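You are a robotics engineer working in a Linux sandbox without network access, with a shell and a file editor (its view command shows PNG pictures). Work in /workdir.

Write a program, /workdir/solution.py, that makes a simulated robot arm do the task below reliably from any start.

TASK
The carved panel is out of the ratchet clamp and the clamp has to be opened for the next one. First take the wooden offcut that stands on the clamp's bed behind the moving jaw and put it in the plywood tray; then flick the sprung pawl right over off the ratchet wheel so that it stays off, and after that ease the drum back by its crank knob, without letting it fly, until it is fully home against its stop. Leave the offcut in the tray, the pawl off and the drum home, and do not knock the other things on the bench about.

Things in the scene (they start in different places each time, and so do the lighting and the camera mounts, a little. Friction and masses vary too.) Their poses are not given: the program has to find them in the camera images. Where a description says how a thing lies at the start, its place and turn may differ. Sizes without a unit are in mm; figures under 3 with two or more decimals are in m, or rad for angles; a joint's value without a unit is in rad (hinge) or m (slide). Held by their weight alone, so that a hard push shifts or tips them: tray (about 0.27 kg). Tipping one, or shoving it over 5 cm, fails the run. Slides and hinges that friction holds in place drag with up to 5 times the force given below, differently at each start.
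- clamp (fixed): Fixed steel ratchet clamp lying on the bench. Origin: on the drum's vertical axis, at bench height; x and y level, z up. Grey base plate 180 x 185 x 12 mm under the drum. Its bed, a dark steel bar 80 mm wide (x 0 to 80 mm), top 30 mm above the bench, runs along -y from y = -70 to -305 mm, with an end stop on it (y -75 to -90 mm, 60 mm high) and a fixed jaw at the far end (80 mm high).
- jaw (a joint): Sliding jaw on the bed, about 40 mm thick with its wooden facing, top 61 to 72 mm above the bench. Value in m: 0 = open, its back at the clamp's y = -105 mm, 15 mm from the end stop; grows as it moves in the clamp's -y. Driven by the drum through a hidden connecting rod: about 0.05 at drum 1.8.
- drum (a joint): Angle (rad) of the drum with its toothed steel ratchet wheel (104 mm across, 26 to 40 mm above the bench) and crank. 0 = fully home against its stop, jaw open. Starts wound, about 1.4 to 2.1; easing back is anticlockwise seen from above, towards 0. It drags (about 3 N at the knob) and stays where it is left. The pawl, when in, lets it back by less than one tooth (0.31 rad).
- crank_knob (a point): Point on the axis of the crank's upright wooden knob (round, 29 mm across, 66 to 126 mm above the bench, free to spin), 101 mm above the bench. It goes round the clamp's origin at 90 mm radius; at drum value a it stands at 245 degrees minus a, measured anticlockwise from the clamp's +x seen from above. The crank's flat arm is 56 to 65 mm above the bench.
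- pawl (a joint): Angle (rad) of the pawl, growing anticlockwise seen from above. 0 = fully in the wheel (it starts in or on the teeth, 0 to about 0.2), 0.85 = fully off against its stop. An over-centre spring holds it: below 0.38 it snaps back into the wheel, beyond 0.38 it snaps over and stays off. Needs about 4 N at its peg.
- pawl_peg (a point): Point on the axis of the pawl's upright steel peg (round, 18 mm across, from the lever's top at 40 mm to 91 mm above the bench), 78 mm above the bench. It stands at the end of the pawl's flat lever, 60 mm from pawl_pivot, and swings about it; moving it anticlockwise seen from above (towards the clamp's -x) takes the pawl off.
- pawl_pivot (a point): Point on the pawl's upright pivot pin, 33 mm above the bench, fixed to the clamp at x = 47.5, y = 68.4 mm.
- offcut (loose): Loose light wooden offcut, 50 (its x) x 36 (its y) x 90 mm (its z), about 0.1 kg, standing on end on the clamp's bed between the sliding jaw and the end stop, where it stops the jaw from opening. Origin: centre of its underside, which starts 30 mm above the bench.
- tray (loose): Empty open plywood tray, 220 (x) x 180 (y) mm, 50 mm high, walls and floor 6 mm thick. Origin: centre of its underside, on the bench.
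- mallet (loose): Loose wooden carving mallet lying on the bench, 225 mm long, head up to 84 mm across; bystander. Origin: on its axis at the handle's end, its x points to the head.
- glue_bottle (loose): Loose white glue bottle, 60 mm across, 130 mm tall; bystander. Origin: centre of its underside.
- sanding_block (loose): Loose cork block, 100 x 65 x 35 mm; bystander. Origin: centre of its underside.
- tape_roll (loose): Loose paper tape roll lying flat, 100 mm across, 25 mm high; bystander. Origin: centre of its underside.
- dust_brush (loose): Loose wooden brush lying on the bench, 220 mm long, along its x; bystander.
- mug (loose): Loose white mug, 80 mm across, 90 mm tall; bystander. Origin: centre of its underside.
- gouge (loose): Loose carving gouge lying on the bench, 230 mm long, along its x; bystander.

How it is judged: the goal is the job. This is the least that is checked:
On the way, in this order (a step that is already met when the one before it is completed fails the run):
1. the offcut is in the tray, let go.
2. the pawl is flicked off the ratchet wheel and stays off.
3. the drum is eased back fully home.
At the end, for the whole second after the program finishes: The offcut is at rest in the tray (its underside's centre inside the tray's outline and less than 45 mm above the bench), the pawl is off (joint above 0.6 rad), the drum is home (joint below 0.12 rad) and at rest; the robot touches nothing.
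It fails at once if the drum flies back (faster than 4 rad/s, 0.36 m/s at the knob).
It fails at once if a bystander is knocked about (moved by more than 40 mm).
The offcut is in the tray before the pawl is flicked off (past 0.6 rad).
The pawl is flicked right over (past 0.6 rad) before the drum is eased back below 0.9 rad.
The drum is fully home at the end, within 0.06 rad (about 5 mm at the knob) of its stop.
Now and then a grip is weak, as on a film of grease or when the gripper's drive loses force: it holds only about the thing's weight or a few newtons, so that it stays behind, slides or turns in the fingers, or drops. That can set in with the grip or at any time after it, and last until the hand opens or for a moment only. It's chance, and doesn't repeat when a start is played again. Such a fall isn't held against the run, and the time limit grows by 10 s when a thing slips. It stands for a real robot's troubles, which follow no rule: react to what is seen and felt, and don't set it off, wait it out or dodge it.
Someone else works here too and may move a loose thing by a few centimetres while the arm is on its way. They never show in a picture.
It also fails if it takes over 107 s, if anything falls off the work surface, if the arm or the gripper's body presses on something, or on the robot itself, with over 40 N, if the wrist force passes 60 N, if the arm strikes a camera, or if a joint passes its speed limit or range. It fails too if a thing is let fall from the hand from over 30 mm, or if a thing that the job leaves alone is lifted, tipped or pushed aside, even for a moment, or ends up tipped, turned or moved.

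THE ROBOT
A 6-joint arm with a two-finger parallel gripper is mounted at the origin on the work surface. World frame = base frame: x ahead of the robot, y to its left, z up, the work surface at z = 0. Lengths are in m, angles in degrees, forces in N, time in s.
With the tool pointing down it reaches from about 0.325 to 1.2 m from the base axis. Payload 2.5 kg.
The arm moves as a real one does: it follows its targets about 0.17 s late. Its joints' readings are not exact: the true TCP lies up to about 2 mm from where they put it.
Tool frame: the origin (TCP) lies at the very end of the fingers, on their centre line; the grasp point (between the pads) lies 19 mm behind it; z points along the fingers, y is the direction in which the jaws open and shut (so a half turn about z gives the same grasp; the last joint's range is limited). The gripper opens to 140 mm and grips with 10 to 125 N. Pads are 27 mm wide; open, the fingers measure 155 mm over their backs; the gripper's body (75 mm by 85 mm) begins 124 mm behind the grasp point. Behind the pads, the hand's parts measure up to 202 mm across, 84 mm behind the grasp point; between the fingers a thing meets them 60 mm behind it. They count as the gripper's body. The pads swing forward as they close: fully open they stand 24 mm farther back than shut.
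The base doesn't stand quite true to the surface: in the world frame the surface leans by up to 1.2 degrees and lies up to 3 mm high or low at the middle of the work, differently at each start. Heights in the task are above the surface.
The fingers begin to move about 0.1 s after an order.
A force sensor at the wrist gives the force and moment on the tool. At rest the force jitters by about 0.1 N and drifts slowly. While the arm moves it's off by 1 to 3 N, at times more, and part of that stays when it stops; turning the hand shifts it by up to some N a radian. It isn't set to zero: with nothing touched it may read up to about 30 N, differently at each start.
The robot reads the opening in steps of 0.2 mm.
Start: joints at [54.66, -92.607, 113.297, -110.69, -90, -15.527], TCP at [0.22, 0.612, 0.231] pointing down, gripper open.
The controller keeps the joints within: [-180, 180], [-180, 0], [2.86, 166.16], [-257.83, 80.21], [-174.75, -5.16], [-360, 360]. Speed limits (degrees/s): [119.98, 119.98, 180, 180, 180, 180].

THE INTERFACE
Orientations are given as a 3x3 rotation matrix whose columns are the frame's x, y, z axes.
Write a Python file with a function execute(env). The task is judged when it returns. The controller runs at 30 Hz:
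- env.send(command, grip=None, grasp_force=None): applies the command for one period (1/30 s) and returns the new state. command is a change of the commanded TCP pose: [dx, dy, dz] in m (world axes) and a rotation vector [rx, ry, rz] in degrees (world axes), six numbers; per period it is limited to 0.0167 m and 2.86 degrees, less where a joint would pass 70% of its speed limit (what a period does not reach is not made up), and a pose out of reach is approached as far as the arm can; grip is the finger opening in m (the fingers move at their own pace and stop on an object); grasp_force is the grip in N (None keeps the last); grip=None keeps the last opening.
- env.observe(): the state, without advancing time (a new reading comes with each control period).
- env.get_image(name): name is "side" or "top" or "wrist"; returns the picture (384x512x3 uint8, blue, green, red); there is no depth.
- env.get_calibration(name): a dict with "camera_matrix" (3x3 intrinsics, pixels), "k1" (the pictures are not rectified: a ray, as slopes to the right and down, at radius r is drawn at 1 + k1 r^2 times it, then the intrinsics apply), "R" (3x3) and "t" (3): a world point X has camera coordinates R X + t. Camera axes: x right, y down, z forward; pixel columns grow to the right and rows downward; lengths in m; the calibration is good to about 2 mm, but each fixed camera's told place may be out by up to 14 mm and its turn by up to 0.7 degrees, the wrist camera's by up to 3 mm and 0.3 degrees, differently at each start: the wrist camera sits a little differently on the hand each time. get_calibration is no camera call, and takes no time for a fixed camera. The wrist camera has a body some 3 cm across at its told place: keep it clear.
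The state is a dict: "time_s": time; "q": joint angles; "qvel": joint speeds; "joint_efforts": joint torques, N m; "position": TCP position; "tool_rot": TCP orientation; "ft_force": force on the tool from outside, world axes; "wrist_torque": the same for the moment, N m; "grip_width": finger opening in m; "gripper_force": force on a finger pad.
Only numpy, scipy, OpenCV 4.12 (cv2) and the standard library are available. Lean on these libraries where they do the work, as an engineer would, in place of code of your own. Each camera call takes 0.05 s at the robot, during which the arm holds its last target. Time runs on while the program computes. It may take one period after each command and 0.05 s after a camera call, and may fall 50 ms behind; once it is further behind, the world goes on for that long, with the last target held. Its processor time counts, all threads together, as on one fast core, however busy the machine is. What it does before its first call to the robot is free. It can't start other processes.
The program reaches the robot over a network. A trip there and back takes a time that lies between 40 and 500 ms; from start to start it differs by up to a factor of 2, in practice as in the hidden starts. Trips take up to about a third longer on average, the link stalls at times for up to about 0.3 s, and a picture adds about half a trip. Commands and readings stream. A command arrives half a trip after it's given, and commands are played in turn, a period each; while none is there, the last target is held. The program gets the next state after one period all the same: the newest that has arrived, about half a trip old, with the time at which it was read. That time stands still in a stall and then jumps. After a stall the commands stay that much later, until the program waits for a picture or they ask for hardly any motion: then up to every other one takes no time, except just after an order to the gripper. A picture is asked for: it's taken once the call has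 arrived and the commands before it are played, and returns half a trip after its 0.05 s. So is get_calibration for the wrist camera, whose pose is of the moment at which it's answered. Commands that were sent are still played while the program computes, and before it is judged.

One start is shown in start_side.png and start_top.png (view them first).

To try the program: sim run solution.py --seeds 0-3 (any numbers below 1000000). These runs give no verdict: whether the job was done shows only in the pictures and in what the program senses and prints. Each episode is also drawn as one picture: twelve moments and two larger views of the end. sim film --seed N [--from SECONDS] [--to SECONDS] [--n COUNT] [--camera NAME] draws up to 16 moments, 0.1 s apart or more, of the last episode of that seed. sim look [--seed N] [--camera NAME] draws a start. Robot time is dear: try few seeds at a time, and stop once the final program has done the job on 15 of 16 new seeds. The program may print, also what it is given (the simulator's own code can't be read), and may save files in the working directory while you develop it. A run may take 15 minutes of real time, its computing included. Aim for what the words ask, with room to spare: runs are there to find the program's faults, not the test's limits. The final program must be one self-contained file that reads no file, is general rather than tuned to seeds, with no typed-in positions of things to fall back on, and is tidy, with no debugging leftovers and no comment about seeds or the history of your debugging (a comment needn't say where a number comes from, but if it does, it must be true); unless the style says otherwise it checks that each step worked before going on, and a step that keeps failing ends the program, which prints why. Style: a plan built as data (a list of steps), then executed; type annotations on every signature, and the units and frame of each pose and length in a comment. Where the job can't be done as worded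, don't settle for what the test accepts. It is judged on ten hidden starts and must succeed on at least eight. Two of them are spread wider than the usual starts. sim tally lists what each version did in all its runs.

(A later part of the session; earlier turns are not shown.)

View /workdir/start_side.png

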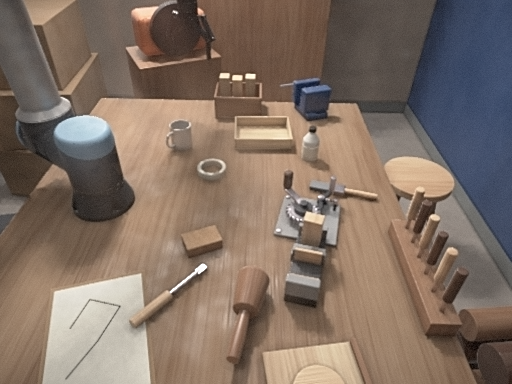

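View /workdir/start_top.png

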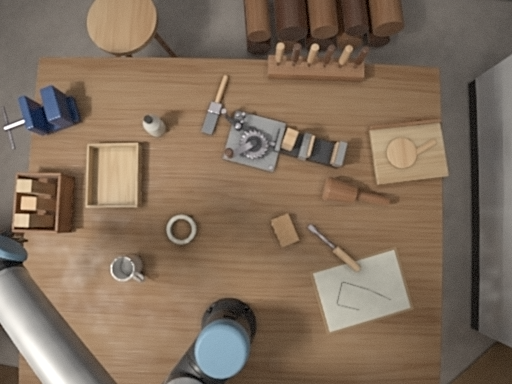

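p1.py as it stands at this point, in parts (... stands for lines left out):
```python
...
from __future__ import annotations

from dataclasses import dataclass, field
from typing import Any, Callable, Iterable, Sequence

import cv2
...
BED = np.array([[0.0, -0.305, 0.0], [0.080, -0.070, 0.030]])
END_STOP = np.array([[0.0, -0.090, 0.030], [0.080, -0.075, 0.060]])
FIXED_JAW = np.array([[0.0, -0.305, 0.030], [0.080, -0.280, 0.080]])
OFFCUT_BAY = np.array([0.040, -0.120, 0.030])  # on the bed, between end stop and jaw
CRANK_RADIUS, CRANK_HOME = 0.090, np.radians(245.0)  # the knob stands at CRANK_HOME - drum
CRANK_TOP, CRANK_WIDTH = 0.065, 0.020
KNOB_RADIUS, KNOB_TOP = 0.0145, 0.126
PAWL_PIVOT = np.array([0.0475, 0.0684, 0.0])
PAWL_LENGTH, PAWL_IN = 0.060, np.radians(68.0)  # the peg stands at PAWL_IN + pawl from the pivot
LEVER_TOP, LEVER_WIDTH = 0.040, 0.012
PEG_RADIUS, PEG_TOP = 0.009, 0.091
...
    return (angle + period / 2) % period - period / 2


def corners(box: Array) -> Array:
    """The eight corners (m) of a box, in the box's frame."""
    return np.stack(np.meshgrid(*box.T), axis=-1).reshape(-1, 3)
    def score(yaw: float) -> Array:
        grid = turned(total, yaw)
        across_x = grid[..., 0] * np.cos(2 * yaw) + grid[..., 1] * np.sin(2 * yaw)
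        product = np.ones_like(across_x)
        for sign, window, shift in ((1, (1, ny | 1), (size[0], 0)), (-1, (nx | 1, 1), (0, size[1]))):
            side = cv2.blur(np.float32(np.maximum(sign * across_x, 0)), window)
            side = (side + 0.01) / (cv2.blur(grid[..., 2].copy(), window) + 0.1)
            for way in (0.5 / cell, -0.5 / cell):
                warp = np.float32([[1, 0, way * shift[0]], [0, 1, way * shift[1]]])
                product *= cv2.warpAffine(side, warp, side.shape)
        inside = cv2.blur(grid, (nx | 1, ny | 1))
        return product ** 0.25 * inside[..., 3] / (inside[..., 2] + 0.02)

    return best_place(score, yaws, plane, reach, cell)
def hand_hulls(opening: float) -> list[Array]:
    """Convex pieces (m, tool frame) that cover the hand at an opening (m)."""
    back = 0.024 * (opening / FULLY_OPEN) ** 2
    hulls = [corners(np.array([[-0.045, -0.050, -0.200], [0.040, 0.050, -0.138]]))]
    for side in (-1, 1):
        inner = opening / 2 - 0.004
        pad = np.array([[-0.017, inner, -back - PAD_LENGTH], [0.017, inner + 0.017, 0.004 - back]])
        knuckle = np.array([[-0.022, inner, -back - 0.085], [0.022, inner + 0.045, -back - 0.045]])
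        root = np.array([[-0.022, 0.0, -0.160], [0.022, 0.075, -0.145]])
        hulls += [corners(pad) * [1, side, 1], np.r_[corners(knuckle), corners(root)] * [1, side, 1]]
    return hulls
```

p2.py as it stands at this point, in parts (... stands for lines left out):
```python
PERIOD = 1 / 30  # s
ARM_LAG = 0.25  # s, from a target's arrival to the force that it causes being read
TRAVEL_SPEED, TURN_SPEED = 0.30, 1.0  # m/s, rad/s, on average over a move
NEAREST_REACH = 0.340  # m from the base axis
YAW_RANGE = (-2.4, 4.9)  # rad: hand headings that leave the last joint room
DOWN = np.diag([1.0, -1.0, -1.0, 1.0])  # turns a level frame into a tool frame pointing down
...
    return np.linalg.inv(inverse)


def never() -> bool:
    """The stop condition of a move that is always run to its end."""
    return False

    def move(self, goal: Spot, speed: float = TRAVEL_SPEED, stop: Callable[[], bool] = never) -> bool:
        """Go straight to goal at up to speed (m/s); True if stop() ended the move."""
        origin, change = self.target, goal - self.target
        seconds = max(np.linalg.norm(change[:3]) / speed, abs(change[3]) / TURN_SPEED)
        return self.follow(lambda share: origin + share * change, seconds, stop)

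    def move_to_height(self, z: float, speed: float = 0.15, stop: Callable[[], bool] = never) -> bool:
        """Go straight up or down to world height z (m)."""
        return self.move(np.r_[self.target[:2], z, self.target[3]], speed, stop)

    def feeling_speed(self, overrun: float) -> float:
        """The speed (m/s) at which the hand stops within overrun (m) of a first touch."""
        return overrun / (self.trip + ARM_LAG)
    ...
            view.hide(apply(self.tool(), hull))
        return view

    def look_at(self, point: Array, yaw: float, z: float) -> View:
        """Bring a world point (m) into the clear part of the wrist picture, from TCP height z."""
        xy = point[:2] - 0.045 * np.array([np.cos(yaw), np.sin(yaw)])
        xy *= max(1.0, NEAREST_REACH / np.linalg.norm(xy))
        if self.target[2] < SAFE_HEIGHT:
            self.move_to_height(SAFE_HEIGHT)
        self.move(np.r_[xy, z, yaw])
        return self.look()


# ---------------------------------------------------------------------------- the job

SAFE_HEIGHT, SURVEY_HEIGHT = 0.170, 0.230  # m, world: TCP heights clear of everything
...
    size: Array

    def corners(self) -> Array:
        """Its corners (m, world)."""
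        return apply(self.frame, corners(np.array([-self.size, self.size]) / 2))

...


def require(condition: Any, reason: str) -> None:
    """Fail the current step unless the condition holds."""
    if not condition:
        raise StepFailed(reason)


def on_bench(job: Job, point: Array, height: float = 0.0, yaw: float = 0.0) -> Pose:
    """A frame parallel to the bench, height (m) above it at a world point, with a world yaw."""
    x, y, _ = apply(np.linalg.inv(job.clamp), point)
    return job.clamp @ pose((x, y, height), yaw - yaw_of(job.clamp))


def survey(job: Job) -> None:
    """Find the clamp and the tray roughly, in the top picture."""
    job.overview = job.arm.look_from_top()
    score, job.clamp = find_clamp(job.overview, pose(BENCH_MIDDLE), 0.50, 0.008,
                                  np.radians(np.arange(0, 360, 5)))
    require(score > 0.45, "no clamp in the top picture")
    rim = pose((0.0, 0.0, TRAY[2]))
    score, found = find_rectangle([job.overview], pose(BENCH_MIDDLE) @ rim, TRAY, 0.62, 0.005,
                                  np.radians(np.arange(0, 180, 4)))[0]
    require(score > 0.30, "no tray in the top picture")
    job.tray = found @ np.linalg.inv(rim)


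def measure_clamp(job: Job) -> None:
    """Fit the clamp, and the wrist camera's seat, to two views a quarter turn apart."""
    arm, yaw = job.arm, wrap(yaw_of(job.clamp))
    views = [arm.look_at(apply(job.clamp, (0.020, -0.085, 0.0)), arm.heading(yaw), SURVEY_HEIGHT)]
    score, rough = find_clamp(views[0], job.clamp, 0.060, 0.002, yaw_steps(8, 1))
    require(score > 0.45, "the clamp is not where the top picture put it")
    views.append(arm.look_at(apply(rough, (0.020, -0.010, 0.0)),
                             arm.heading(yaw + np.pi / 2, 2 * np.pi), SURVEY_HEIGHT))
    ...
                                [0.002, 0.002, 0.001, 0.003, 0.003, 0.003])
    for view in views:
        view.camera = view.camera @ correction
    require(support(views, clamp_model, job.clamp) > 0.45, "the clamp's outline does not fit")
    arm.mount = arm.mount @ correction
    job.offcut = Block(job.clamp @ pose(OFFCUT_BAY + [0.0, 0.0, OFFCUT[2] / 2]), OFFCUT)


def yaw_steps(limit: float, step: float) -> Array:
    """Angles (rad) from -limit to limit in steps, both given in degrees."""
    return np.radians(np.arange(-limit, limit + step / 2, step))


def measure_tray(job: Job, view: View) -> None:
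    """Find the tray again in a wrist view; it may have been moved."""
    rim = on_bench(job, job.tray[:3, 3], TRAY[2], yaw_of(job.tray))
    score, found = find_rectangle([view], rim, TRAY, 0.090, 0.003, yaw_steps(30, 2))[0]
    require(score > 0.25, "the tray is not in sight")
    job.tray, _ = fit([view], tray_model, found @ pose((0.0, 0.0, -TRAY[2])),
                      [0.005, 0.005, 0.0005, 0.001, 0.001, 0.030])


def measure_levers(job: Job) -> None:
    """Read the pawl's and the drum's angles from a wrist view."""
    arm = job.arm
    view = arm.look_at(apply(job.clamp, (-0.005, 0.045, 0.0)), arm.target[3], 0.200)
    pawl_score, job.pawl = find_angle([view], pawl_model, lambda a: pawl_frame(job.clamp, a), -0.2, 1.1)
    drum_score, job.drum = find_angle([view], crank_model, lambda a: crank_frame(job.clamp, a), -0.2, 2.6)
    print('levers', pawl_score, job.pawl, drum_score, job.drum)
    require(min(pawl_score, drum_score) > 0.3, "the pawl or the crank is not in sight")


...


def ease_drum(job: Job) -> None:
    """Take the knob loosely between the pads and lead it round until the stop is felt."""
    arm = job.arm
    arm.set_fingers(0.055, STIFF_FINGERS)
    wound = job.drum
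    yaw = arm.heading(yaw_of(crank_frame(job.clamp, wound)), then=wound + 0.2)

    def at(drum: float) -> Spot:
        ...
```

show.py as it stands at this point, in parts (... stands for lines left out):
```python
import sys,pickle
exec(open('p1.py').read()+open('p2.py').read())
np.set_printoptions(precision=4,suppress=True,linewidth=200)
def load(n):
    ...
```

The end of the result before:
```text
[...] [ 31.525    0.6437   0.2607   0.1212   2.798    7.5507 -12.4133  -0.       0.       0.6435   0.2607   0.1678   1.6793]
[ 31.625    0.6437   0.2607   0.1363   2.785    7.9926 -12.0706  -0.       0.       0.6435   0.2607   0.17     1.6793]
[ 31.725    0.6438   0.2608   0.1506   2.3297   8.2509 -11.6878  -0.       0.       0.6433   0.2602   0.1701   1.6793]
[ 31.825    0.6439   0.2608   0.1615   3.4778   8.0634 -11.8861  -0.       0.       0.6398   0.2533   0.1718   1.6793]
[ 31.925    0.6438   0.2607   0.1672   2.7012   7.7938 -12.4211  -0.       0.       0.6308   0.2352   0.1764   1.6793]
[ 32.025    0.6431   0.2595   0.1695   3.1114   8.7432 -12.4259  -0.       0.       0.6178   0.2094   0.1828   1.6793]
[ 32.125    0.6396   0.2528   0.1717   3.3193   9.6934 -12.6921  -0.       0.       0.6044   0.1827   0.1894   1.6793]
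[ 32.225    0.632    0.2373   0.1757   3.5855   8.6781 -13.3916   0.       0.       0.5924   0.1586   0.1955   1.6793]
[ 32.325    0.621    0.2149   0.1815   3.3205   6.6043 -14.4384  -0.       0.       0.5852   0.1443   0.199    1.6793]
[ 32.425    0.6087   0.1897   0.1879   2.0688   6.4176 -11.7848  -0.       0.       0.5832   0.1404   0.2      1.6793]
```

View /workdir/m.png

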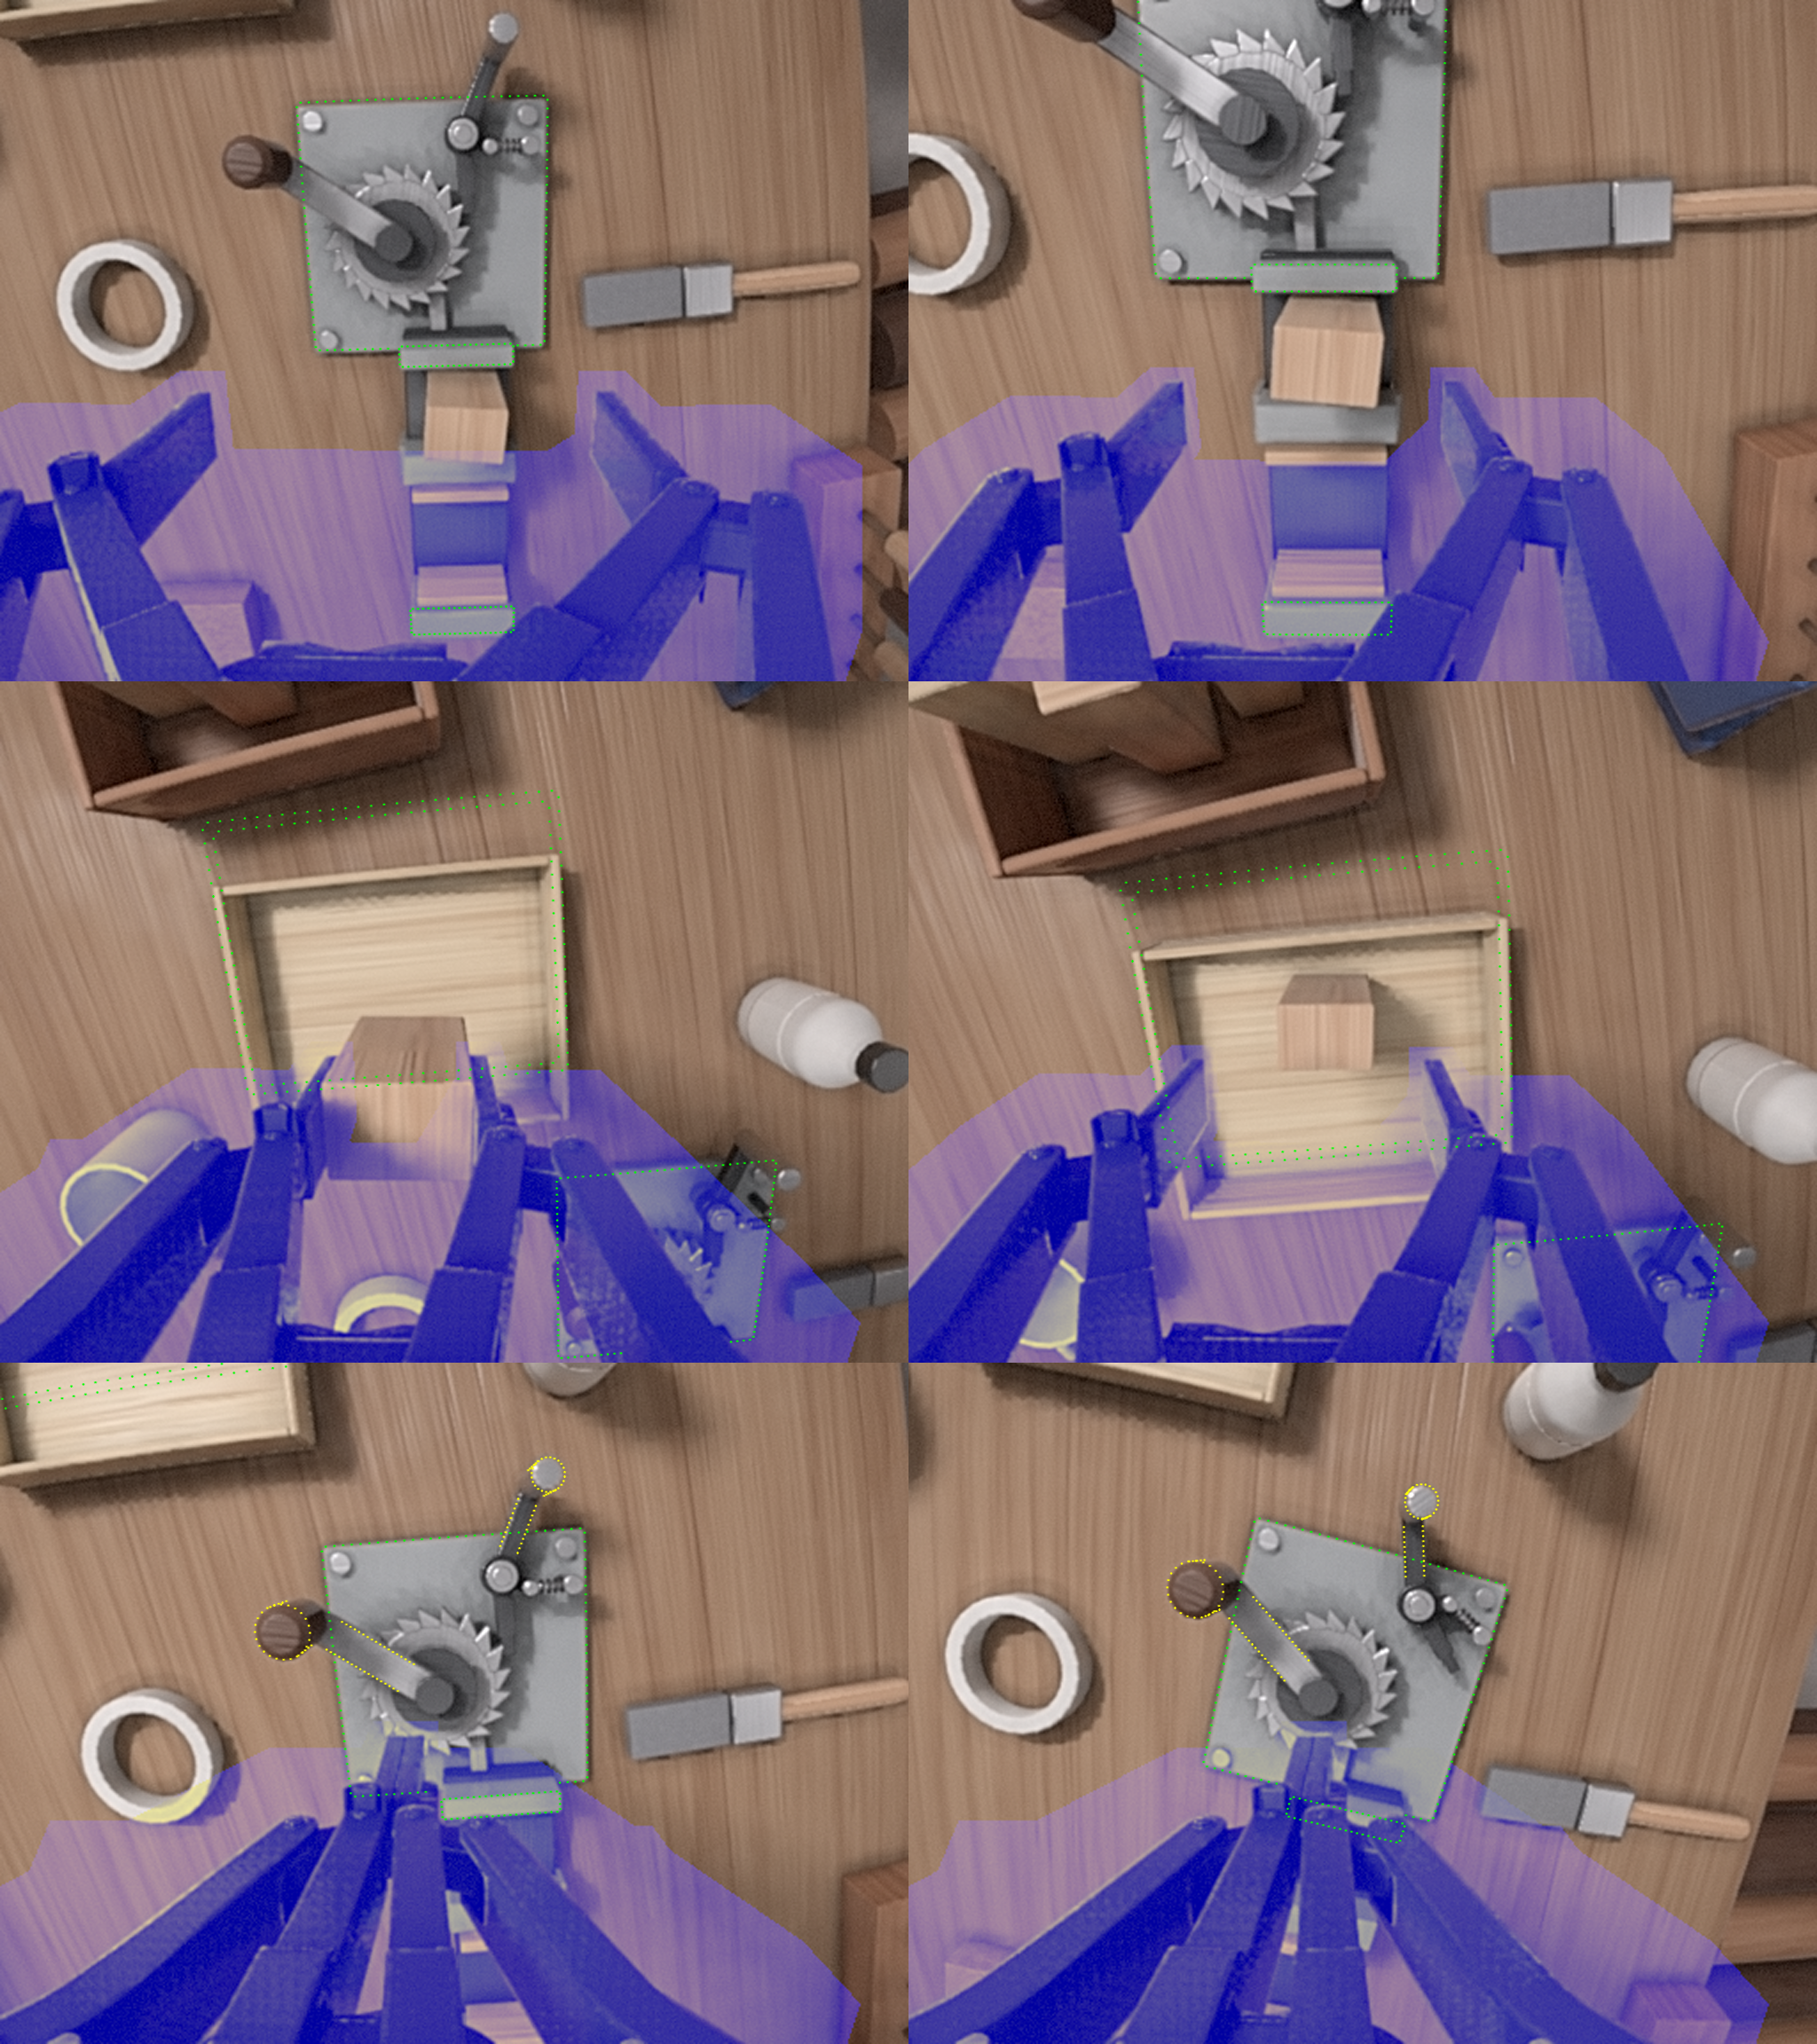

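```bash
cd /workdir; python3 - <<'E'
s=open('p1.py').read()
s=s.replace("np.radians(68.0)","np.radians(59.0)")
s=s.replace("[[-0.045, -0.050, -0.200], [0.040, 0.050, -0.138]]","[[-0.020, -0.045, -0.170], [0.020, 0.045, -0.151]]")
s=s.replace("[[-0.022, inner, -back - 0.085], [0.022, inner + 0.045, -back - 0.045]]","[[-0.018, inner, -back - 0.085], [0.018, inner + 0.045, -back - 0.050]]")
s=s.replace("[[-0.022, 0.0, -0.160], [0.022, 0.075, -0.145]]","[[-0.020, 0.008, -0.160], [0.020, 0.065, -0.150]]")
s=s.replace('''OFFCUT_BAY =''','''JAW_TRAVEL = np.array([[-0.003, -0.215, 0.030], [0.083, -0.138, 0.072]])  # wherever it is wound to
WHEEL = np.array([[-0.050, -0.050, 0.0], [0.050, 0.050, 0.042]])
PAWL_WORKS = np.array([[0.035, 0.005, 0.0], [0.105, 0.090, 0.050]])  # pivot, claw and spring
OFFCUT_BAY =''')
s=s.replace('''def corners(box''','''def yaw_steps(limit: float, step: float) -> Array:
    """Angles (rad) from -limit to limit in steps, both given in degrees."""
    return np.radians(np.arange(-limit, limit + step / 2, step))


def corners(box''')
open('p1.py','w').write(s)
s=open('p2.py').read()
a=s[:s.index('# ---------------------------------------------------------------------------- the job')]
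a=a.replace('''    def look_at(self, point: Array, yaw: float, z: float) -> View:
        """Bring a world point (m) into the clear part of the wrist picture, from TCP height z."""
        xy = point[:2] - 0.045 * np.array([np.cos(yaw), np.sin(yaw)])
        xy *= max(1.0, NEAREST_REACH / np.linalg.norm(xy))
        if self.target[2] < SAFE_HEIGHT:
            self.move_to_height(SAFE_HEIGHT)
        self.move(np.r_[xy, z, yaw])
        return self.look()
''','''    def rise(self) -> None:
        """Go straight up until the fingers are clear of everything on the bench."""
        if self.target[2] < SAFE_HEIGHT - 0.020:
            self.move_to_height(SAFE_HEIGHT)

    def look_at(self, point: Array, yaw: float, z: float) -> View:
        """Travel to viewpoint() and take a view from there."""
        self.rise()
        self.move(viewpoint(point, yaw, z))
        return self.look()
''')
a=a.replace('''def never()''','''def viewpoint(point: Array, yaw: float, z: float) -> Spot:
    """Where the hand, at heading yaw and height z, shows a world point clear of the fingers."""
    xy = point[:2] - 0.050 * np.array([np.cos(yaw), np.sin(yaw)])
    return np.r_[xy * max(1.0, NEAREST_REACH / np.linalg.norm(xy)), z, yaw]


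def never()''')
a=a.replace('''NEAREST_REACH = 0.340''','''SAFE_HEIGHT = 0.175  # m, world: a TCP height clear of everything
NEAREST_REACH = 0.340''')
open('p2.py','w').write(a)
E
cat > p3.py <<'E'
# ---------------------------------------------------------------------------- the scene

SURVEY_HEIGHT = 0.230  # m, world: TCP height for wrist views of a whole thing
WORK_MIDDLE = (0.55, 0.0, 0.0)  # m, world: middle of the area that the arm reaches
OFFCUT_SEEN = 0.40  # least score of an offcut that is really there


@dataclass
class Block:
    """The offcut: a world frame at its centre with z most nearly up, and its size (m) in that."""
    frame: Pose
    size: Array

    def corners(self) -> Array:
        """Its corners (m, world)."""
        return apply(self.frame, corners(np.array([-self.size, self.size]) / 2))


@dataclass
class Job:
    """The arm, and what is known of the scene."""
    arm: Arm
    overview: View | None = None  # the top picture before anything was moved
    clamp: Pose = field(default_factory=pose)
    tray: Pose = field(default_factory=pose)
    drum: float = np.nan  # rad
    pawl: float = np.nan  # rad
    offcut: Block | None = None  # where it rests or should rest; None when it has been lost
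    views: list[View] = field(default_factory=list)  # those that the offcut was last found in
    held: Block | None = None  # the offcut in the hand, in the tool frame


def require(condition: Any, reason: str) -> None:
    """Fail the current step unless the condition holds."""
    if not condition:
        raise StepFailed(reason)


def on_bench(job: Job, point: Array, height: float = 0.0, yaw: float = 0.0) -> Pose:
    """A frame parallel to the bench, height (m) above it at a world point, with a world yaw."""
    x, y, _ = apply(np.linalg.inv(job.clamp), point)
    return job.clamp @ pose((x, y, height), yaw - yaw_of(job.clamp))


def survey(job: Job) -> None:
    """Find the clamp and the tray roughly, in the top picture."""
    job.arm.move(job.arm.start)
    job.overview = job.arm.look_from_top()
    score, job.clamp = find_clamp(job.overview, pose(WORK_MIDDLE), 0.50, 0.008, yaw_steps(180, 5))
    require(score > 0.45, "no clamp in the top picture")
    rim = pose((0.0, 0.0, TRAY[2]))
    score, found = find_rectangle([job.overview], pose(WORK_MIDDLE) @ rim, TRAY, 0.62, 0.005,
                                  yaw_steps(90, 3))[0]
    require(score > 0.30, "no tray in the top picture")
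    job.tray = found @ np.linalg.inv(rim)


def measure_clamp(job: Job) -> None:
    """Fit the clamp, and the wrist camera's seat, to two views a quarter turn apart."""
    arm, yaw = job.arm, yaw_of(job.clamp)
    views = [arm.look_at(apply(job.clamp, (0.020, -0.085, 0.0)), arm.heading(yaw), SURVEY_HEIGHT)]
    score, rough = find_clamp(views[0], job.clamp, 0.060, 0.002, yaw_steps(8, 1))
    require(score > 0.45, "the clamp is not where the top picture put it")
    views.append(arm.look_at(apply(rough, (0.020, -0.010, 0.0)),
                             arm.heading(yaw + np.pi / 2, 2 * np.pi), SURVEY_HEIGHT))
    spread = [0.005, 0.005, 0.006, 0.010, 0.010, 0.020]
    clamp, _ = fit(views[:1], clamp_model, rough, spread)
    clamp, correction = fit(views, clamp_model, clamp, spread,
                            mount_spread=[0.002, 0.002, 0.001, 0.003, 0.003, 0.003])
    for view in views:
        view.camera = view.camera @ correction
    require(support(views, clamp_model, clamp) > 0.45, "the clamp's outline does not fit")
    arm.mount = arm.mount @ correction
    top_camera_error = pose(np.r_[clamp[:2, 3] - job.clamp[:2, 3], 0.0])
    job.overview.camera = top_camera_error @ job.overview.camera
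    job.clamp, job.tray = clamp, top_camera_error @ job.tray
    job.offcut = Block(clamp @ pose(OFFCUT_BAY + [0.0, 0.0, OFFCUT[2] / 2]), OFFCUT)
    measure_levers(job, views[1])


def measure_levers(job: Job, view: View) -> None:
    """Read the pawl's and the drum's angles from a wrist view."""
    pawl_score, job.pawl = find_angle([view], pawl_model, lambda a: pawl_frame(job.clamp, a), -0.1, 1.0)
    drum_score, job.drum = find_angle([view], crank_model, lambda a: crank_frame(job.clamp, a), -0.1, 2.6)
    print('levers', pawl_score, job.pawl, drum_score, job.drum) #DBG
    require(min(pawl_score, drum_score) > 0.4, "the pawl or the crank is not in sight")


def look_at_levers(job: Job) -> None:
    """Go over the drum and read the pawl's and the drum's angles."""
    middle = apply(job.clamp, (0.0, 0.020, 0.0))
    measure_levers(job, job.arm.look_at(middle, job.arm.target[3], SURVEY_HEIGHT))


def tray_viewpoint(job: Job) -> Spot:
    """The hand pose that shows the whole tray, with the fingers along its length."""
    return viewpoint(job.tray[:3, 3], job.arm.heading(yaw_of(job.tray) + np.pi / 2), SURVEY_HEIGHT)


def measure_tray(job: Job) -> None:
    """Find the tray again from tray_viewpoint(); it may have been moved."""
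    view = job.arm.look()
    if job.held:
        view.hide(apply(job.arm.tool(), Block(job.held.frame, job.held.size + 0.008).corners()))
    rim = on_bench(job, job.tray[:3, 3], TRAY[2], yaw_of(job.tray))
    score, found = find_rectangle([view], rim, TRAY, 0.090, 0.003, yaw_steps(30, 2))[0]
    require(score > 0.30, "the tray is not in sight")
    tray, _ = fit([view], tray_model, found @ pose((0.0, 0.0, -TRAY[2])),
                  [0.005, 0.005, 0.0005, 0.001, 0.001, 0.030])
    print('tray', score, tray[:3, 3] - job.tray[:3, 3], support([view], tray_model, tray)) #DBG
    job.tray = tray


# ---------------------------------------------------------------------------- finding the offcut

def fit_offcut(views: Sequence[View], face: Pose, size: Array,
               spread: Sequence[float]) -> tuple[float, Block]:
    """Score and fitted pose of a block of a size (m) whose upper face is near a pose."""
    model = block_model(size)
    frame, _ = fit(views, model, face @ pose((0.0, 0.0, -size[2] / 2)), spread)
    top = frame @ pose((0.0, 0.0, size[2] / 2))
    face_score = find_rectangle(views, top, size, 0.0015, 0.0012, [0.0])[0][0]
    return float(np.sqrt(face_score * support(views, model, frame))), Block(frame, size)


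def glance_at_offcut(job: Job) -> bool:
    """Look for the offcut resting as expected, from just above it; follow it if it was moved."""
    arm = job.arm
    for _ in range(3):
        expected = job.offcut
        top = expected.frame @ pose((0.0, 0.0, expected.size[2] / 2))
        arm.rise()
        arm.move(np.r_[top[:2, 3], SAFE_HEIGHT - 0.015, arm.heading(yaw_of(top) + np.pi / 2)])
        job.views = [arm.look()]
        _, face = find_rectangle(job.views, top, expected.size, 0.055, 0.0012, yaw_steps(88, 4))[0]
        score, seen = fit_offcut(job.views, face, expected.size,
                                 [0.003, 0.003, 0.001, 0.005, 0.005, 0.050])
        print('glance', score, seen.frame[:3, 3] - expected.frame[:3, 3], wrap(yaw_of(seen.frame) - yaw_of(top))) #DBG
        if score < OFFCUT_SEEN:
            return False
        job.offcut = seen
        if np.linalg.norm(seen.frame[:3, 3] - expected.frame[:3, 3]) < 0.025:
            break
    return True


def match_offcut(views: Sequence[View], ground: Pose) -> tuple[float, Block]:
    """Score and pose of the offcut standing, lying or leaning near a frame on the bench."""
    sizes = [OFFCUT[order] for order in ([0, 1, 2], [2, 0, 1], [2, 1, 0])]
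    level = [(np.eye(4), yaw_steps(88, 8))]
    leaning = [(pose(yaw=way) @ twist(np.r_[0, 0, 0, 0, tilt, 0]),
                np.r_[yaw_steps(10, 10), yaw_steps(10, 10) + np.pi / 2])
               for tilt in (0.3, 0.65) for way in yaw_steps(165, 30)]
    best = (0.0, Block(ground, OFFCUT))
    for attitudes in (level, leaning):
        faces = []
        for size in sizes:
            for height in size[2] + np.arange(0.003, 0.070, 0.013):
                for attitude, yaws in attitudes:
                    plane = ground @ pose((0.0, 0.0, height)) @ attitude
                    faces.append((*find_rectangle(views, plane, size, 0.045, 0.0025, yaws)[0], size))
        for _, face, size in sorted(faces, key=lambda item: -item[0])[:8]:
            best = max(best, fit_offcut(views, face, size, [0.005, 0.005, 0.008, 0.2, 0.2, 0.1]),
                       key=lambda item: item[0])
        if best[0] > 0.6:
            break
    return best


def search_near(job: Job, point: Array) -> bool:
    """Look for the offcut in any attitude near a world point (m), from three sides."""
    ground = on_bench(job, point, yaw=job.arm.target[3])
    job.views = [job.arm.look_at(apply(ground, (x, y, 0.0)), job.arm.target[3], SAFE_HEIGHT)
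                 for x, y in ((0.015, -0.055), (0.015, 0.055), (-0.060, 0.0))]
    score, seen = match_offcut(job.views, ground)
    print('search', point, score, seen.size, seen.frame[:3, 3], seen.frame[2, :3], job.arm.env.observe()['time_s']) #DBG
    job.offcut = seen if score >= OFFCUT_SEEN else None
    return score >= OFFCUT_SEEN


def new_wood(job: Job, now: View) -> list[Array]:
    """World points (m) where the top picture shows pale wood that was not there, likeliest first."""
    plane, reach, cell = on_bench(job, job.clamp[:3, 3], 0.045), 0.55, 0.004
    now.camera = job.overview.camera
    (before, _), (after, clear) = (v.rectify(plane, reach, cell) for v in (job.overview, now))
    change = after - before
    change = np.linalg.norm(change - np.median(change[clear], axis=0), axis=2)
    change = np.float32(np.clip(change / 0.12 - 0.4, 0, 1) * now.paleness(after) * clear)
    blobs = cv2.blur(change, (11, 11)) - cv2.blur(change, (41, 41))
    points = []
    for _ in range(3):
        _, peak, _, (i, j) = cv2.minMaxLoc(blobs)
        if peak > 0.10:
            near = np.s_[max(j - 12, 0):j + 13, max(i - 12, 0):i + 13]
            rows, columns = np.indices(change.shape)
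            middle = [np.average(axis[near], weights=change[near]) for axis in (columns, rows)]
            points.append(apply(plane, np.r_[np.array(middle) * cell - reach, 0.0]))
            print('blob', peak, points[-1]) #DBG
        cv2.circle(blobs, (i, j), 18, 0, -1)
    return points


def find_offcut(job: Job) -> None:
    """Find the offcut where it should be, or else wherever it has fallen."""
    arm = job.arm
    arm.rise()
    arm.set_fingers(0.110)
    if job.offcut and glance_at_offcut(job):
        return
    expected = [job.offcut.frame[:3, 3]] if job.offcut else []
    arm.move(arm.start)
    require(any(search_near(job, p) for p in new_wood(job, arm.look_from_top()) + expected),
            "the offcut is nowhere to be seen")
    if np.linalg.norm(job.offcut.frame[:2, 3] - job.tray[:2, 3]) < 0.22:
        arm.move(tray_viewpoint(job))
        measure_tray(job)


def offcut_is_in_tray(job: Job) -> bool:
    """Whether the offcut was last seen resting flat on the tray's floor."""
    if job.offcut is None:
        return False
    points = apply(np.linalg.inv(job.tray), job.offcut.corners())
    return bool(np.all(np.abs(points[:, :2]) < TRAY[:2] / 2 + 0.003)
                and points[:, 2].max() < TRAY_WALL + job.offcut.size[2] + 0.012)


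# ---------------------------------------------------------------------------- moving the offcut

GRIP_FORCE = 12.0  # N: ample for the offcut, and lets it slide before a set-down presses hard
STIFF_FINGERS = 60.0  # N: holds the opening while the fingers push
GRIP_DEPTH = 0.044  # m, from the offcut's top to the fingertips
CARRY_CLEARANCE = 0.150  # m, of the offcut's underside above the bench


@dataclass
class Grasp:
    """Where the hand shuts, how wide (m) it comes down, and how wide (m) the offcut is there."""
    spot: Spot
    opening: float
    width: float


def ground_height(job: Job, points: Array) -> float:
    """World z (m) of the highest of bench, clamp and tray under any of some world points."""
    crank, pawl = crank_frame(job.clamp, job.drum), pawl_frame(job.clamp, job.pawl)
    solids = [(job.clamp, box) for box in
              (PLATE, BED, END_STOP, FIXED_JAW, JAW_TRAVEL, WHEEL, PAWL_WORKS)]
    for lever, length, radius, bar_top, top in ((crank, CRANK_RADIUS, KNOB_RADIUS, CRANK_TOP, KNOB_TOP),
                                                (pawl, PAWL_LENGTH, PEG_RADIUS, LEVER_TOP, PEG_TOP)):
        solids += [(lever, np.array([[start - radius, -radius, 0], [length + radius, radius, z]]))
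                   for start, z in ((0.0, bar_top + 0.003), (length, top))]
    x, y = TRAY[:2] / 2
    solids.append((job.tray, np.array([[-x, -y, 0], [x, y, TRAY_WALL]])))
    wall = np.array([[-x, y - TRAY_WALL, 0], [x, y, TRAY[2]]])
    end = np.array([[x - TRAY_WALL, -y, 0], [x, y, TRAY[2]]])
    solids += [(job.tray @ pose(yaw=a), box) for a in (0.0, np.pi) for box in (wall, end)]
    height = on_bench(job, points.mean(axis=0))[2, 3]
    for frame, box in solids:
        local = apply(np.linalg.inv(frame), points)[:, :2]
        if np.any(np.all((local > box[0, :2]) & (local < box[1, :2]), axis=1)):
            height = max(height, apply(frame, box[1])[2])
    return float(height)


def footprint(hand: Pose, half_width: float, inner: float, outer: float) -> Array:
    """World points (m) under both fingers, from inner to outer (m) off a level hand's middle."""
    across = np.arange(inner, outer + 0.002, 0.004)
    x, y = np.meshgrid(np.linspace(-half_width, half_width, 9), np.r_[across, -across])
    return apply(hand, np.c_[x.ravel(), y.ravel(), np.zeros(x.size)])


def clutter(job: Job, points: Array) -> float:
    """The share of some world points (m) beside the clamp that do not look like bare wood."""
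    local = apply(np.linalg.inv(job.clamp), points)
    on_clamp = np.any([np.all((local[:, :2] > b[0, :2] - 0.01) & (local[:, :2] < b[1, :2] + 0.01), axis=1)
                       for b in (PLATE, BED)], axis=0)
    local[:, 2] = 0.020
    view = job.views[-1]
    colour, clear = view.sample(view.project(apply(job.clamp, local))[None])
    return float(np.mean((colour[0, :, 1] < 0.5 * view.bench[1]) & clear[0] & ~on_clamp))


def plan_grasp(job: Job) -> Grasp:
    """The top-down grasp of the offcut that is deepest, squarest and least hemmed in."""
    block = job.offcut
    axes, centre = block.frame[:3, :3], block.frame[:3, 3]
    options = []
    for k, shift, margin in product((0, 1), (0.0, -0.012, 0.012, -0.024, 0.024), (0.022, 0.014, 0.008)):
        yaw = job.arm.heading(np.arctan2(axes[1, k], axes[0, k]) + np.pi / 2)
        hand = pose(centre, yaw) @ pose((shift, 0.0, 0.0))
        column = hand[:3, 3] + np.outer(np.arange(-0.060, 0.060, 0.001), [0, 0, 1])
        inside = column[np.all(np.abs((column - centre) @ axes) <= block.size / 2, axis=1), 2]
        if len(inside) < 15:
            continue
        half = np.abs((block.corners() - centre) @ hand[:3, 1]).max()
        opening = min(2 * (half + margin), FULLY_OPEN)
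        tips = footprint(hand, PAD_WIDTH / 2 + 0.003, block.size[k] / 2, opening / 2 + 0.012)
        knuckles = footprint(hand, 0.022, opening / 2, opening / 2 + 0.040)
        lowest = max(ground_height(job, tips) + 0.007, ground_height(job, knuckles) - 0.035,
                     block.corners()[:, 2].max() - 0.065)
        z = max(lowest, inside.max() - GRIP_DEPTH, inside.min())
        depth = inside.max() - z - 0.024 * (block.size[k] / FULLY_OPEN) ** 2
        merit = (min(depth, 0.030) + 0.2 * min(z - lowest, 0.020) + 0.4 * margin - 0.3 * abs(shift)
                 - 0.04 * abs(axes[2, k]) - 0.06 * clutter(job, tips))
        if depth > 0.008:
            options.append((merit, Grasp(np.r_[hand[:2, 3], z, yaw], opening, block.size[k])))
    require(options, "the fingers have no room beside the offcut")
    return max(options, key=lambda option: option[0])[1]


def hand_is_empty(job: Job) -> bool:
    """Whether the gripping fingers have shut on nothing."""
    return job.arm.state["grip_width"] < 0.015


def require_held(job: Job) -> None:
    """Fail the current step if the offcut has left the hand."""
    if hand_is_empty(job):
        job.held = None
        raise StepFailed("the offcut slipped out of the hand")


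def pick_offcut(job: Job) -> None:
    """Come down round the offcut, grip it and lift it clear."""
    arm, grasp = job.arm, plan_grasp(job)
    print('grasp', grasp, job.offcut.size) #DBG
    top = job.offcut.corners()[:, 2].max()
    arm.set_fingers(grasp.opening, GRIP_FORCE)
    arm.move(np.r_[grasp.spot[:2], arm.target[2], grasp.spot[3]], 0.15)
    if len(job.views) > 1:  # it has fallen, among things that are not known: feel the way down
        arm.move_to_height(min(top + 0.005, grasp.spot[2] + 0.030), 0.08)
        arm.move(grasp.spot, arm.feeling_speed(0.0025), arm.watch(6.0))
        arm.move_to_height(max(arm.target[2], arm.state["position"][2]) + 0.001)
    else:
        arm.move(grasp.spot, 0.08)
    arm.set_fingers(0.0)
    width = arm.await_fingers()
    print('width', width) #DBG
    if abs(width - grasp.width) > 0.012:
        arm.set_fingers(grasp.opening)
        arm.await_fingers()
        raise StepFailed(f"the fingers shut to {width * 1000:.0f} mm, which is not on the offcut")
    job.held = Block(np.linalg.inv(arm.tool()) @ job.offcut.frame, job.offcut.size)
    arm.move_to_height(job.clamp[2, 3] + CARRY_CLEARANCE + hang(job), 0.12, lambda: hand_is_empty(job))
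    require_held(job)


def hang(job: Job) -> float:
    """How far (m) the held offcut reaches below the TCP."""
    return float(job.held.corners()[:, 2].max())


def carry_offcut(job: Job) -> None:
    """Carry the offcut towards the tray, and look where the tray now is."""
    job.offcut = None
    job.arm.move(tray_viewpoint(job), 0.25, lambda: hand_is_empty(job))
    require_held(job)


def sight_tray(job: Job) -> None:
    """Measure the tray with the offcut in the hand."""
    measure_tray(job)


def set_offcut_down(job: Job) -> None:
    """Lower the offcut until it touches the middle of the tray's floor, and let go."""
    arm = job.arm
    x, y, floor = apply(job.tray, (0.0, 0.0, TRAY_WALL))
    landing = floor + hang(job)
    arm.move(np.r_[x, y, landing + 0.100, tray_viewpoint(job)[3]], 0.15, lambda: hand_is_empty(job))
    require_held(job)
    arm.move_to_height(landing + GRIP_DEPTH, 0.12)
    touching = arm.watch(4.0)
    # The first stretch is guarded too, since the offcut may have slid down in the fingers.
    for z, speed in ((landing + 0.005, 0.030), (landing - 0.006, arm.feeling_speed(0.0015))):
        while arm.target[2] > z + 1e-4 and not touching():
            if arm.move_to_height(z, speed, touching):
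                arm.settle()
    print('placed', arm.state['position'][2] - landing, arm.target[2] - landing, touching()) #DBG
    frame = arm.tool() @ job.held.frame
    job.offcut = Block(on_bench(job, frame[:3, 3], TRAY_WALL + job.held.size[2] / 2, yaw_of(frame)),
                       job.held.size)
    arm.set_fingers(min(arm.state["grip_width"] + 0.035, FULLY_OPEN))
    arm.await_fingers()
    job.held = None


# ---------------------------------------------------------------------------- pawl and drum

def flick_pawl(job: Job) -> None:
    """Push the peg round with the back of the shut fingers until the spring takes it over."""
    arm = job.arm
    arm.rise()
    arm.set_fingers(0.0, STIFF_FINGERS)
    first, last = job.pawl - 0.17, 0.62  # rad, pawl angles: short of the peg, well over centre
    yaw = arm.heading(yaw_of(pawl_frame(job.clamp, first)), then=last - first)

    def path(share: float) -> Spot:
        behind_peg = (PAWL_LENGTH, -PEG_RADIUS - PAD_THICKNESS, 0.070)  # m, the lever's frame
        turn = share * (last - first)
        return np.r_[apply(pawl_frame(job.clamp, first + turn), behind_peg), yaw + turn]

    arm.move(np.r_[path(0)[:2], SAFE_HEIGHT, yaw])
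    arm.move(path(0), 0.10)
    arm.follow(path, 1.8, arm.watch(20.0))
    look_at_levers(job)


def ease_drum(job: Job) -> None:
    """Take the knob loosely between the pads and lead it round until the stop is felt.

    The pads stand ahead of and behind the knob, so it cannot run away, while it stays free
    along the crank and the stiff arm cannot strain against the drum's bearing.
    """
    arm, wound = job.arm, job.drum
    arm.set_fingers(0.056, STIFF_FINGERS)
    yaw = arm.heading(yaw_of(crank_frame(job.clamp, wound)), then=wound + 0.2)

    def at(drum: float) -> Spot:
        on_knob = (CRANK_RADIUS, 0.0, 0.084)  # m, the crank's frame
        return np.r_[apply(crank_frame(job.clamp, drum), on_knob), yaw + wound - drum]

    def lead(end: float, speed: float, stop: Callable[[], bool]) -> bool:
        start = yaw + wound - arm.target[3]
        return arm.follow(lambda share: at(start + share * (end - start)),
                          abs(end - start) * CRANK_RADIUS / speed, stop)

    arm.move(np.r_[at(wound)[:2], SAFE_HEIGHT, yaw])
    arm.move(at(wound), 0.10)
    arm.set_fingers(2 * KNOB_RADIUS + 0.005)
    arm.await_fingers()
    jammed = wound > 0.03 and lead(0.03, 0.040, arm.watch(32.0))
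    felt = not jammed and lead(-0.16, arm.feeling_speed(0.0012), arm.watch(10.0))
    print('drum', jammed, felt, yaw + wound - arm.target[3], arm.trip) #DBG
    lead(yaw + wound - arm.target[3] + 0.03, 0.020, never)
    arm.set_fingers(0.056)
    arm.await_fingers()
    look_at_levers(job)
    require(not jammed, "the drum jammed before it was home")
    require(felt, "the drum's stop was not felt")


# ---------------------------------------------------------------------------- the plan

def pawl_is_off(job: Job) -> bool:
    """Whether the pawl was last seen lying over against its stop."""
    return job.pawl > 0.72


def drum_is_home(job: Job) -> bool:
    """Whether the drum was last seen home, with the pawl still off."""
    return job.drum < 0.045 and pawl_is_off(job)


@dataclass(frozen=True)
class Step:
    """One step of the plan. Its action raises StepFailed when what it senses is wrong."""
    name: str
    action: Callable[[Job], None]
    check: Callable[[Job], bool] | None = None  # must hold after the action
    skip_if: Callable[[Job], bool] | None = None
    retry_from: str | None = None  # the step to go back to on a failure; itself if None
    tries: int = 3


PLAN = [
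    Step("survey the bench", survey),
    Step("measure the clamp", measure_clamp, retry_from="survey the bench"),
    Step("find the offcut", find_offcut, tries=2),
    Step("pick up the offcut", pick_offcut, skip_if=offcut_is_in_tray,
         retry_from="find the offcut", tries=4),
    Step("carry the offcut", carry_offcut, skip_if=offcut_is_in_tray, retry_from="find the offcut"),
    Step("measure the tray", measure_tray, skip_if=offcut_is_in_tray),
    Step("set the offcut down", set_offcut_down, skip_if=offcut_is_in_tray,
         retry_from="find the offcut"),
    Step("see the offcut in the tray", find_offcut, check=offcut_is_in_tray,
         retry_from="pick up the offcut"),
    Step("flick the pawl off", flick_pawl, check=pawl_is_off),
    Step("ease the drum home", ease_drum, check=drum_is_home),
]


def execute(env: Any) -> None:
    """Run the plan; stop and say why if a step keeps failing."""
    job = Job(Arm(env))
    names = [step.name for step in PLAN]
    failures = dict.fromkeys(names, 0)
    index = 0
    while index < len(PLAN):
        step = PLAN[index]
        try:
            if not (step.skip_if and step.skip_if(job)):
                step.action(job)
                if step.check:
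                    require(step.check(job), f"the check {step.check.__name__} does not hold")
                print(f"{job.arm.state['time_s']:5.1f} s  done: {step.name}")
            index += 1
        except StepFailed as failure:
            print(f"{job.arm.state['time_s']:5.1f} s  failed: {step.name}: {failure}")
            failures[step.name] += 1
            if failures[step.name] >= step.tries:
                print(f"Giving up: could not {step.name} in {step.tries} tries.")
                job.arm.rise()
                return
            index = names.index(step.retry_from or step.name)
    print("The offcut is in the tray, the pawl is off and the drum is home.")
E
python3 - <<'E'
s=open('p2.py').read()
s=s.replace('''    def feeling_speed(''','''    def watch(self, limit: float) -> Callable[[], bool]:
        """Come to rest; returns a test of whether the wrist force has since changed by limit (N)."""
        self.settle()
        zero = self.rest(0.15)
        return lambda: bool(np.linalg.norm(self.force() - zero) > limit)

    def feeling_speed(''')
s=s.replace('''        origin, change = self.target, goal - self.target
''','''        origin, change = self.target, goal - self.target
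        if np.all(np.abs(change) < 1e-5):
            return False
''')
open('p2.py','w').write(s)
s=open('p3.py').read()
s=s.replace('''def sight_tray(job: Job) -> None:
    """Measure the tray with the offcut in the hand."""
    measure_tray(job)


''','')
s=s.replace('"""Carry the offcut towards the tray, and look where the tray now is."""','"""Carry the offcut to where the wrist camera shows the tray."""')
open('p3.py','w').write(s)
s=open('p1.py').read()
s=s.replace("from typing","from itertools import product\nfrom typing").replace("product = np.ones_like","sides = np.ones_like").replace("product *=","sides *=").replace("return product **","return sides **")
open('p1.py','w').write(s)
E
sed -i "s/open('p2.py').read())/open('p2.py').read()+open('p3.py').read())/" show.py
cat p1.py p2.py p3.py hooks.py > dev.py; sim run dev.py --seeds 0-2
```

```text
seed 0: ran (49.22 s, 0.95 s of it while the program computed)
  peaks (forces smoothed over 0.04 s; joint_speed as a share of its limit): {'wrist_N': 35.87, 'joint_speed': 0.31}
  printed:
      0.3 s  done: survey the bench
    levers 0.6964869499206543 0.13499999999999995 0.7189633250236511 1.7449999999999997
      6.5 s  done: measure the clamp
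    glance 0.7187804782890426 [0.0043 0.0052 0.0008] -0.07577114890159864
      7.9 s  done: find the offcut
    grasp Grasp(spot=array([0.6029, 0.019 , 0.0771, 1.3477]), opening=np.float64(0.09445258206874763), width=np.float64(0.05)) [0.05  0.036 0.09 ]
    width 0.049693
     11.9 s  done: pick up the offcut
     13.8 s  done: carry the offcut
    tray 0.5728250659171507 [-0.0038 -0.0069  0.0078] 0.7431904673576355
     14.4 s  done: measure the tray
    placed -0.0028525185496393393 -0.003792993630573248 True
     22.4 s  done: set the offcut down
    glance 0.5359734215290244 [ 0.0009 -0.0004 -0.0006] 0.019444627405518222
     24.5 s  done: see the offcut in the tray
    levers 0.7315571308135986 0.8549999999999998 0.736261248588562 1.7499999999999996
     32.8 s  done: flick the pawl off
    drum False True -0.05633550488599326 0.1101013060000004
    levers 0.7146673798561096 0.8599999999999998 0.7355449795722961 -0.005000000000000029
     47.8 s  done: ease the drum home
    The offcut is in the tray, the pawl is off and the drum is home.
    saved data/r4dfd.pkl
seed 1: ran (50.72 s, 0.98 s of it while the program computed)
  peaks (forces smoothed over 0.04 s; joint_speed as a share of its limit): {'wrist_N': 30.09, 'joint_speed': 0.31}
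  printed:
      0.4 s  done: survey the bench
    levers 0.6698987483978271 0.10499999999999995 0.6820769906044006 1.6749999999999996
      7.3 s  done: measure the clamp
    glance 0.7055954508767831 [-0.0035  0.0061  0.0004] -0.09204841831108368
      8.9 s  done: find the offcut
    grasp Grasp(spot=array([ 0.6567, -0.089 ,  0.0701,  1.6347]), opening=np.float64(0.09540538655455483), width=np.float64(0.05)) [0.05  0.036 0.09 ]
    width 0.049922
     12.9 s  done: pick up the offcut
     14.8 s  done: carry the offcut
    tray 0.616486850265283 [-0.0029 -0.0047 -0.0027] 0.7425645589828491
     15.6 s  done: measure the tray
    placed -0.00104623784647951 -0.002019337016574585 True
     23.8 s  done: set the offcut down
    glance 0.4791134389450599 [ 0.0009 -0.0001 -0.0004] 0.0159268949750504
     26.1 s  done: see the offcut in the tray
    levers 0.6920937895774841 0.8599999999999998 0.697957456111908 1.6699999999999997
     34.4 s  done: flick the pawl off
    drum False True -0.05692634560906562 0.16386161826666648
    levers 0.7127432227134705 0.8499999999999998 0.7611165046691895 -0.01500000000000002
     49.2 s  done: ease the drum home
    The offcut is in the tray, the pawl is off and the drum is home.
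    saved data/r849c.pkl
seed 2: ran (50.42 s, 0.96 s of it while the program computed)
  peaks (forces smoothed over 0.04 s; joint_speed as a share of its limit): {'wrist_N': 28.77, 'joint_speed': 0.33}; upsets: ['tray was moved 19 mm at 16.7 s']
  printed:
      0.3 s  done: survey the bench
    levers 0.7311595678329468 0.14499999999999993 0.7577340006828308 1.7649999999999995
      7.3 s  done: measure the clamp
    glance 0.7163853349110901 [-0.0005  0.007   0.0013] -0.112096534998396
      8.7 s  done: find the offcut
    grasp Grasp(spot=array([ 0.6395, -0.2086,  0.0711,  1.578 ]), opening=np.float64(0.09430855781368), width=np.float64(0.05)) [0.05  0.036 0.09 ]
    width 0.049693
     12.8 s  done: pick up the offcut
     15.2 s  done: carry the offcut
    tray 0.6701791648461977 [-0.0036 -0.0025  0.003 ] 0.7843286991119385
     15.9 s  done: measure the tray
    placed -0.0022565621378294737 -0.003128930817610065 True
     23.8 s  done: set the offcut down
    glance 0.5101641710579783 [ 0.0005  0.0001 -0.0008] 0.019292891128085188
     26.1 s  done: see the offcut in the tray
    levers 0.7336481809616089 0.8449999999999998 0.769271731376648 1.7649999999999995
     34.6 s  done: flick the pawl off
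    drum False True -0.05038461538461547 0.12983448666666542
    levers 0.7493863701820374 0.8349999999999999 0.7585920095443726 -0.020000000000000025
     49.0 s  done: ease the drum home
    The offcut is in the tray, the pawl is off and the drum is home.
    saved data/r463d.pkl
seed 0 drawn, picture: /workdir/pics/film_5_0.png
seed 1 drawn, picture: /workdir/pics/film_5_1.png
seed 2 drawn, picture: /workdir/pics/film_5_2.png
3 run
```

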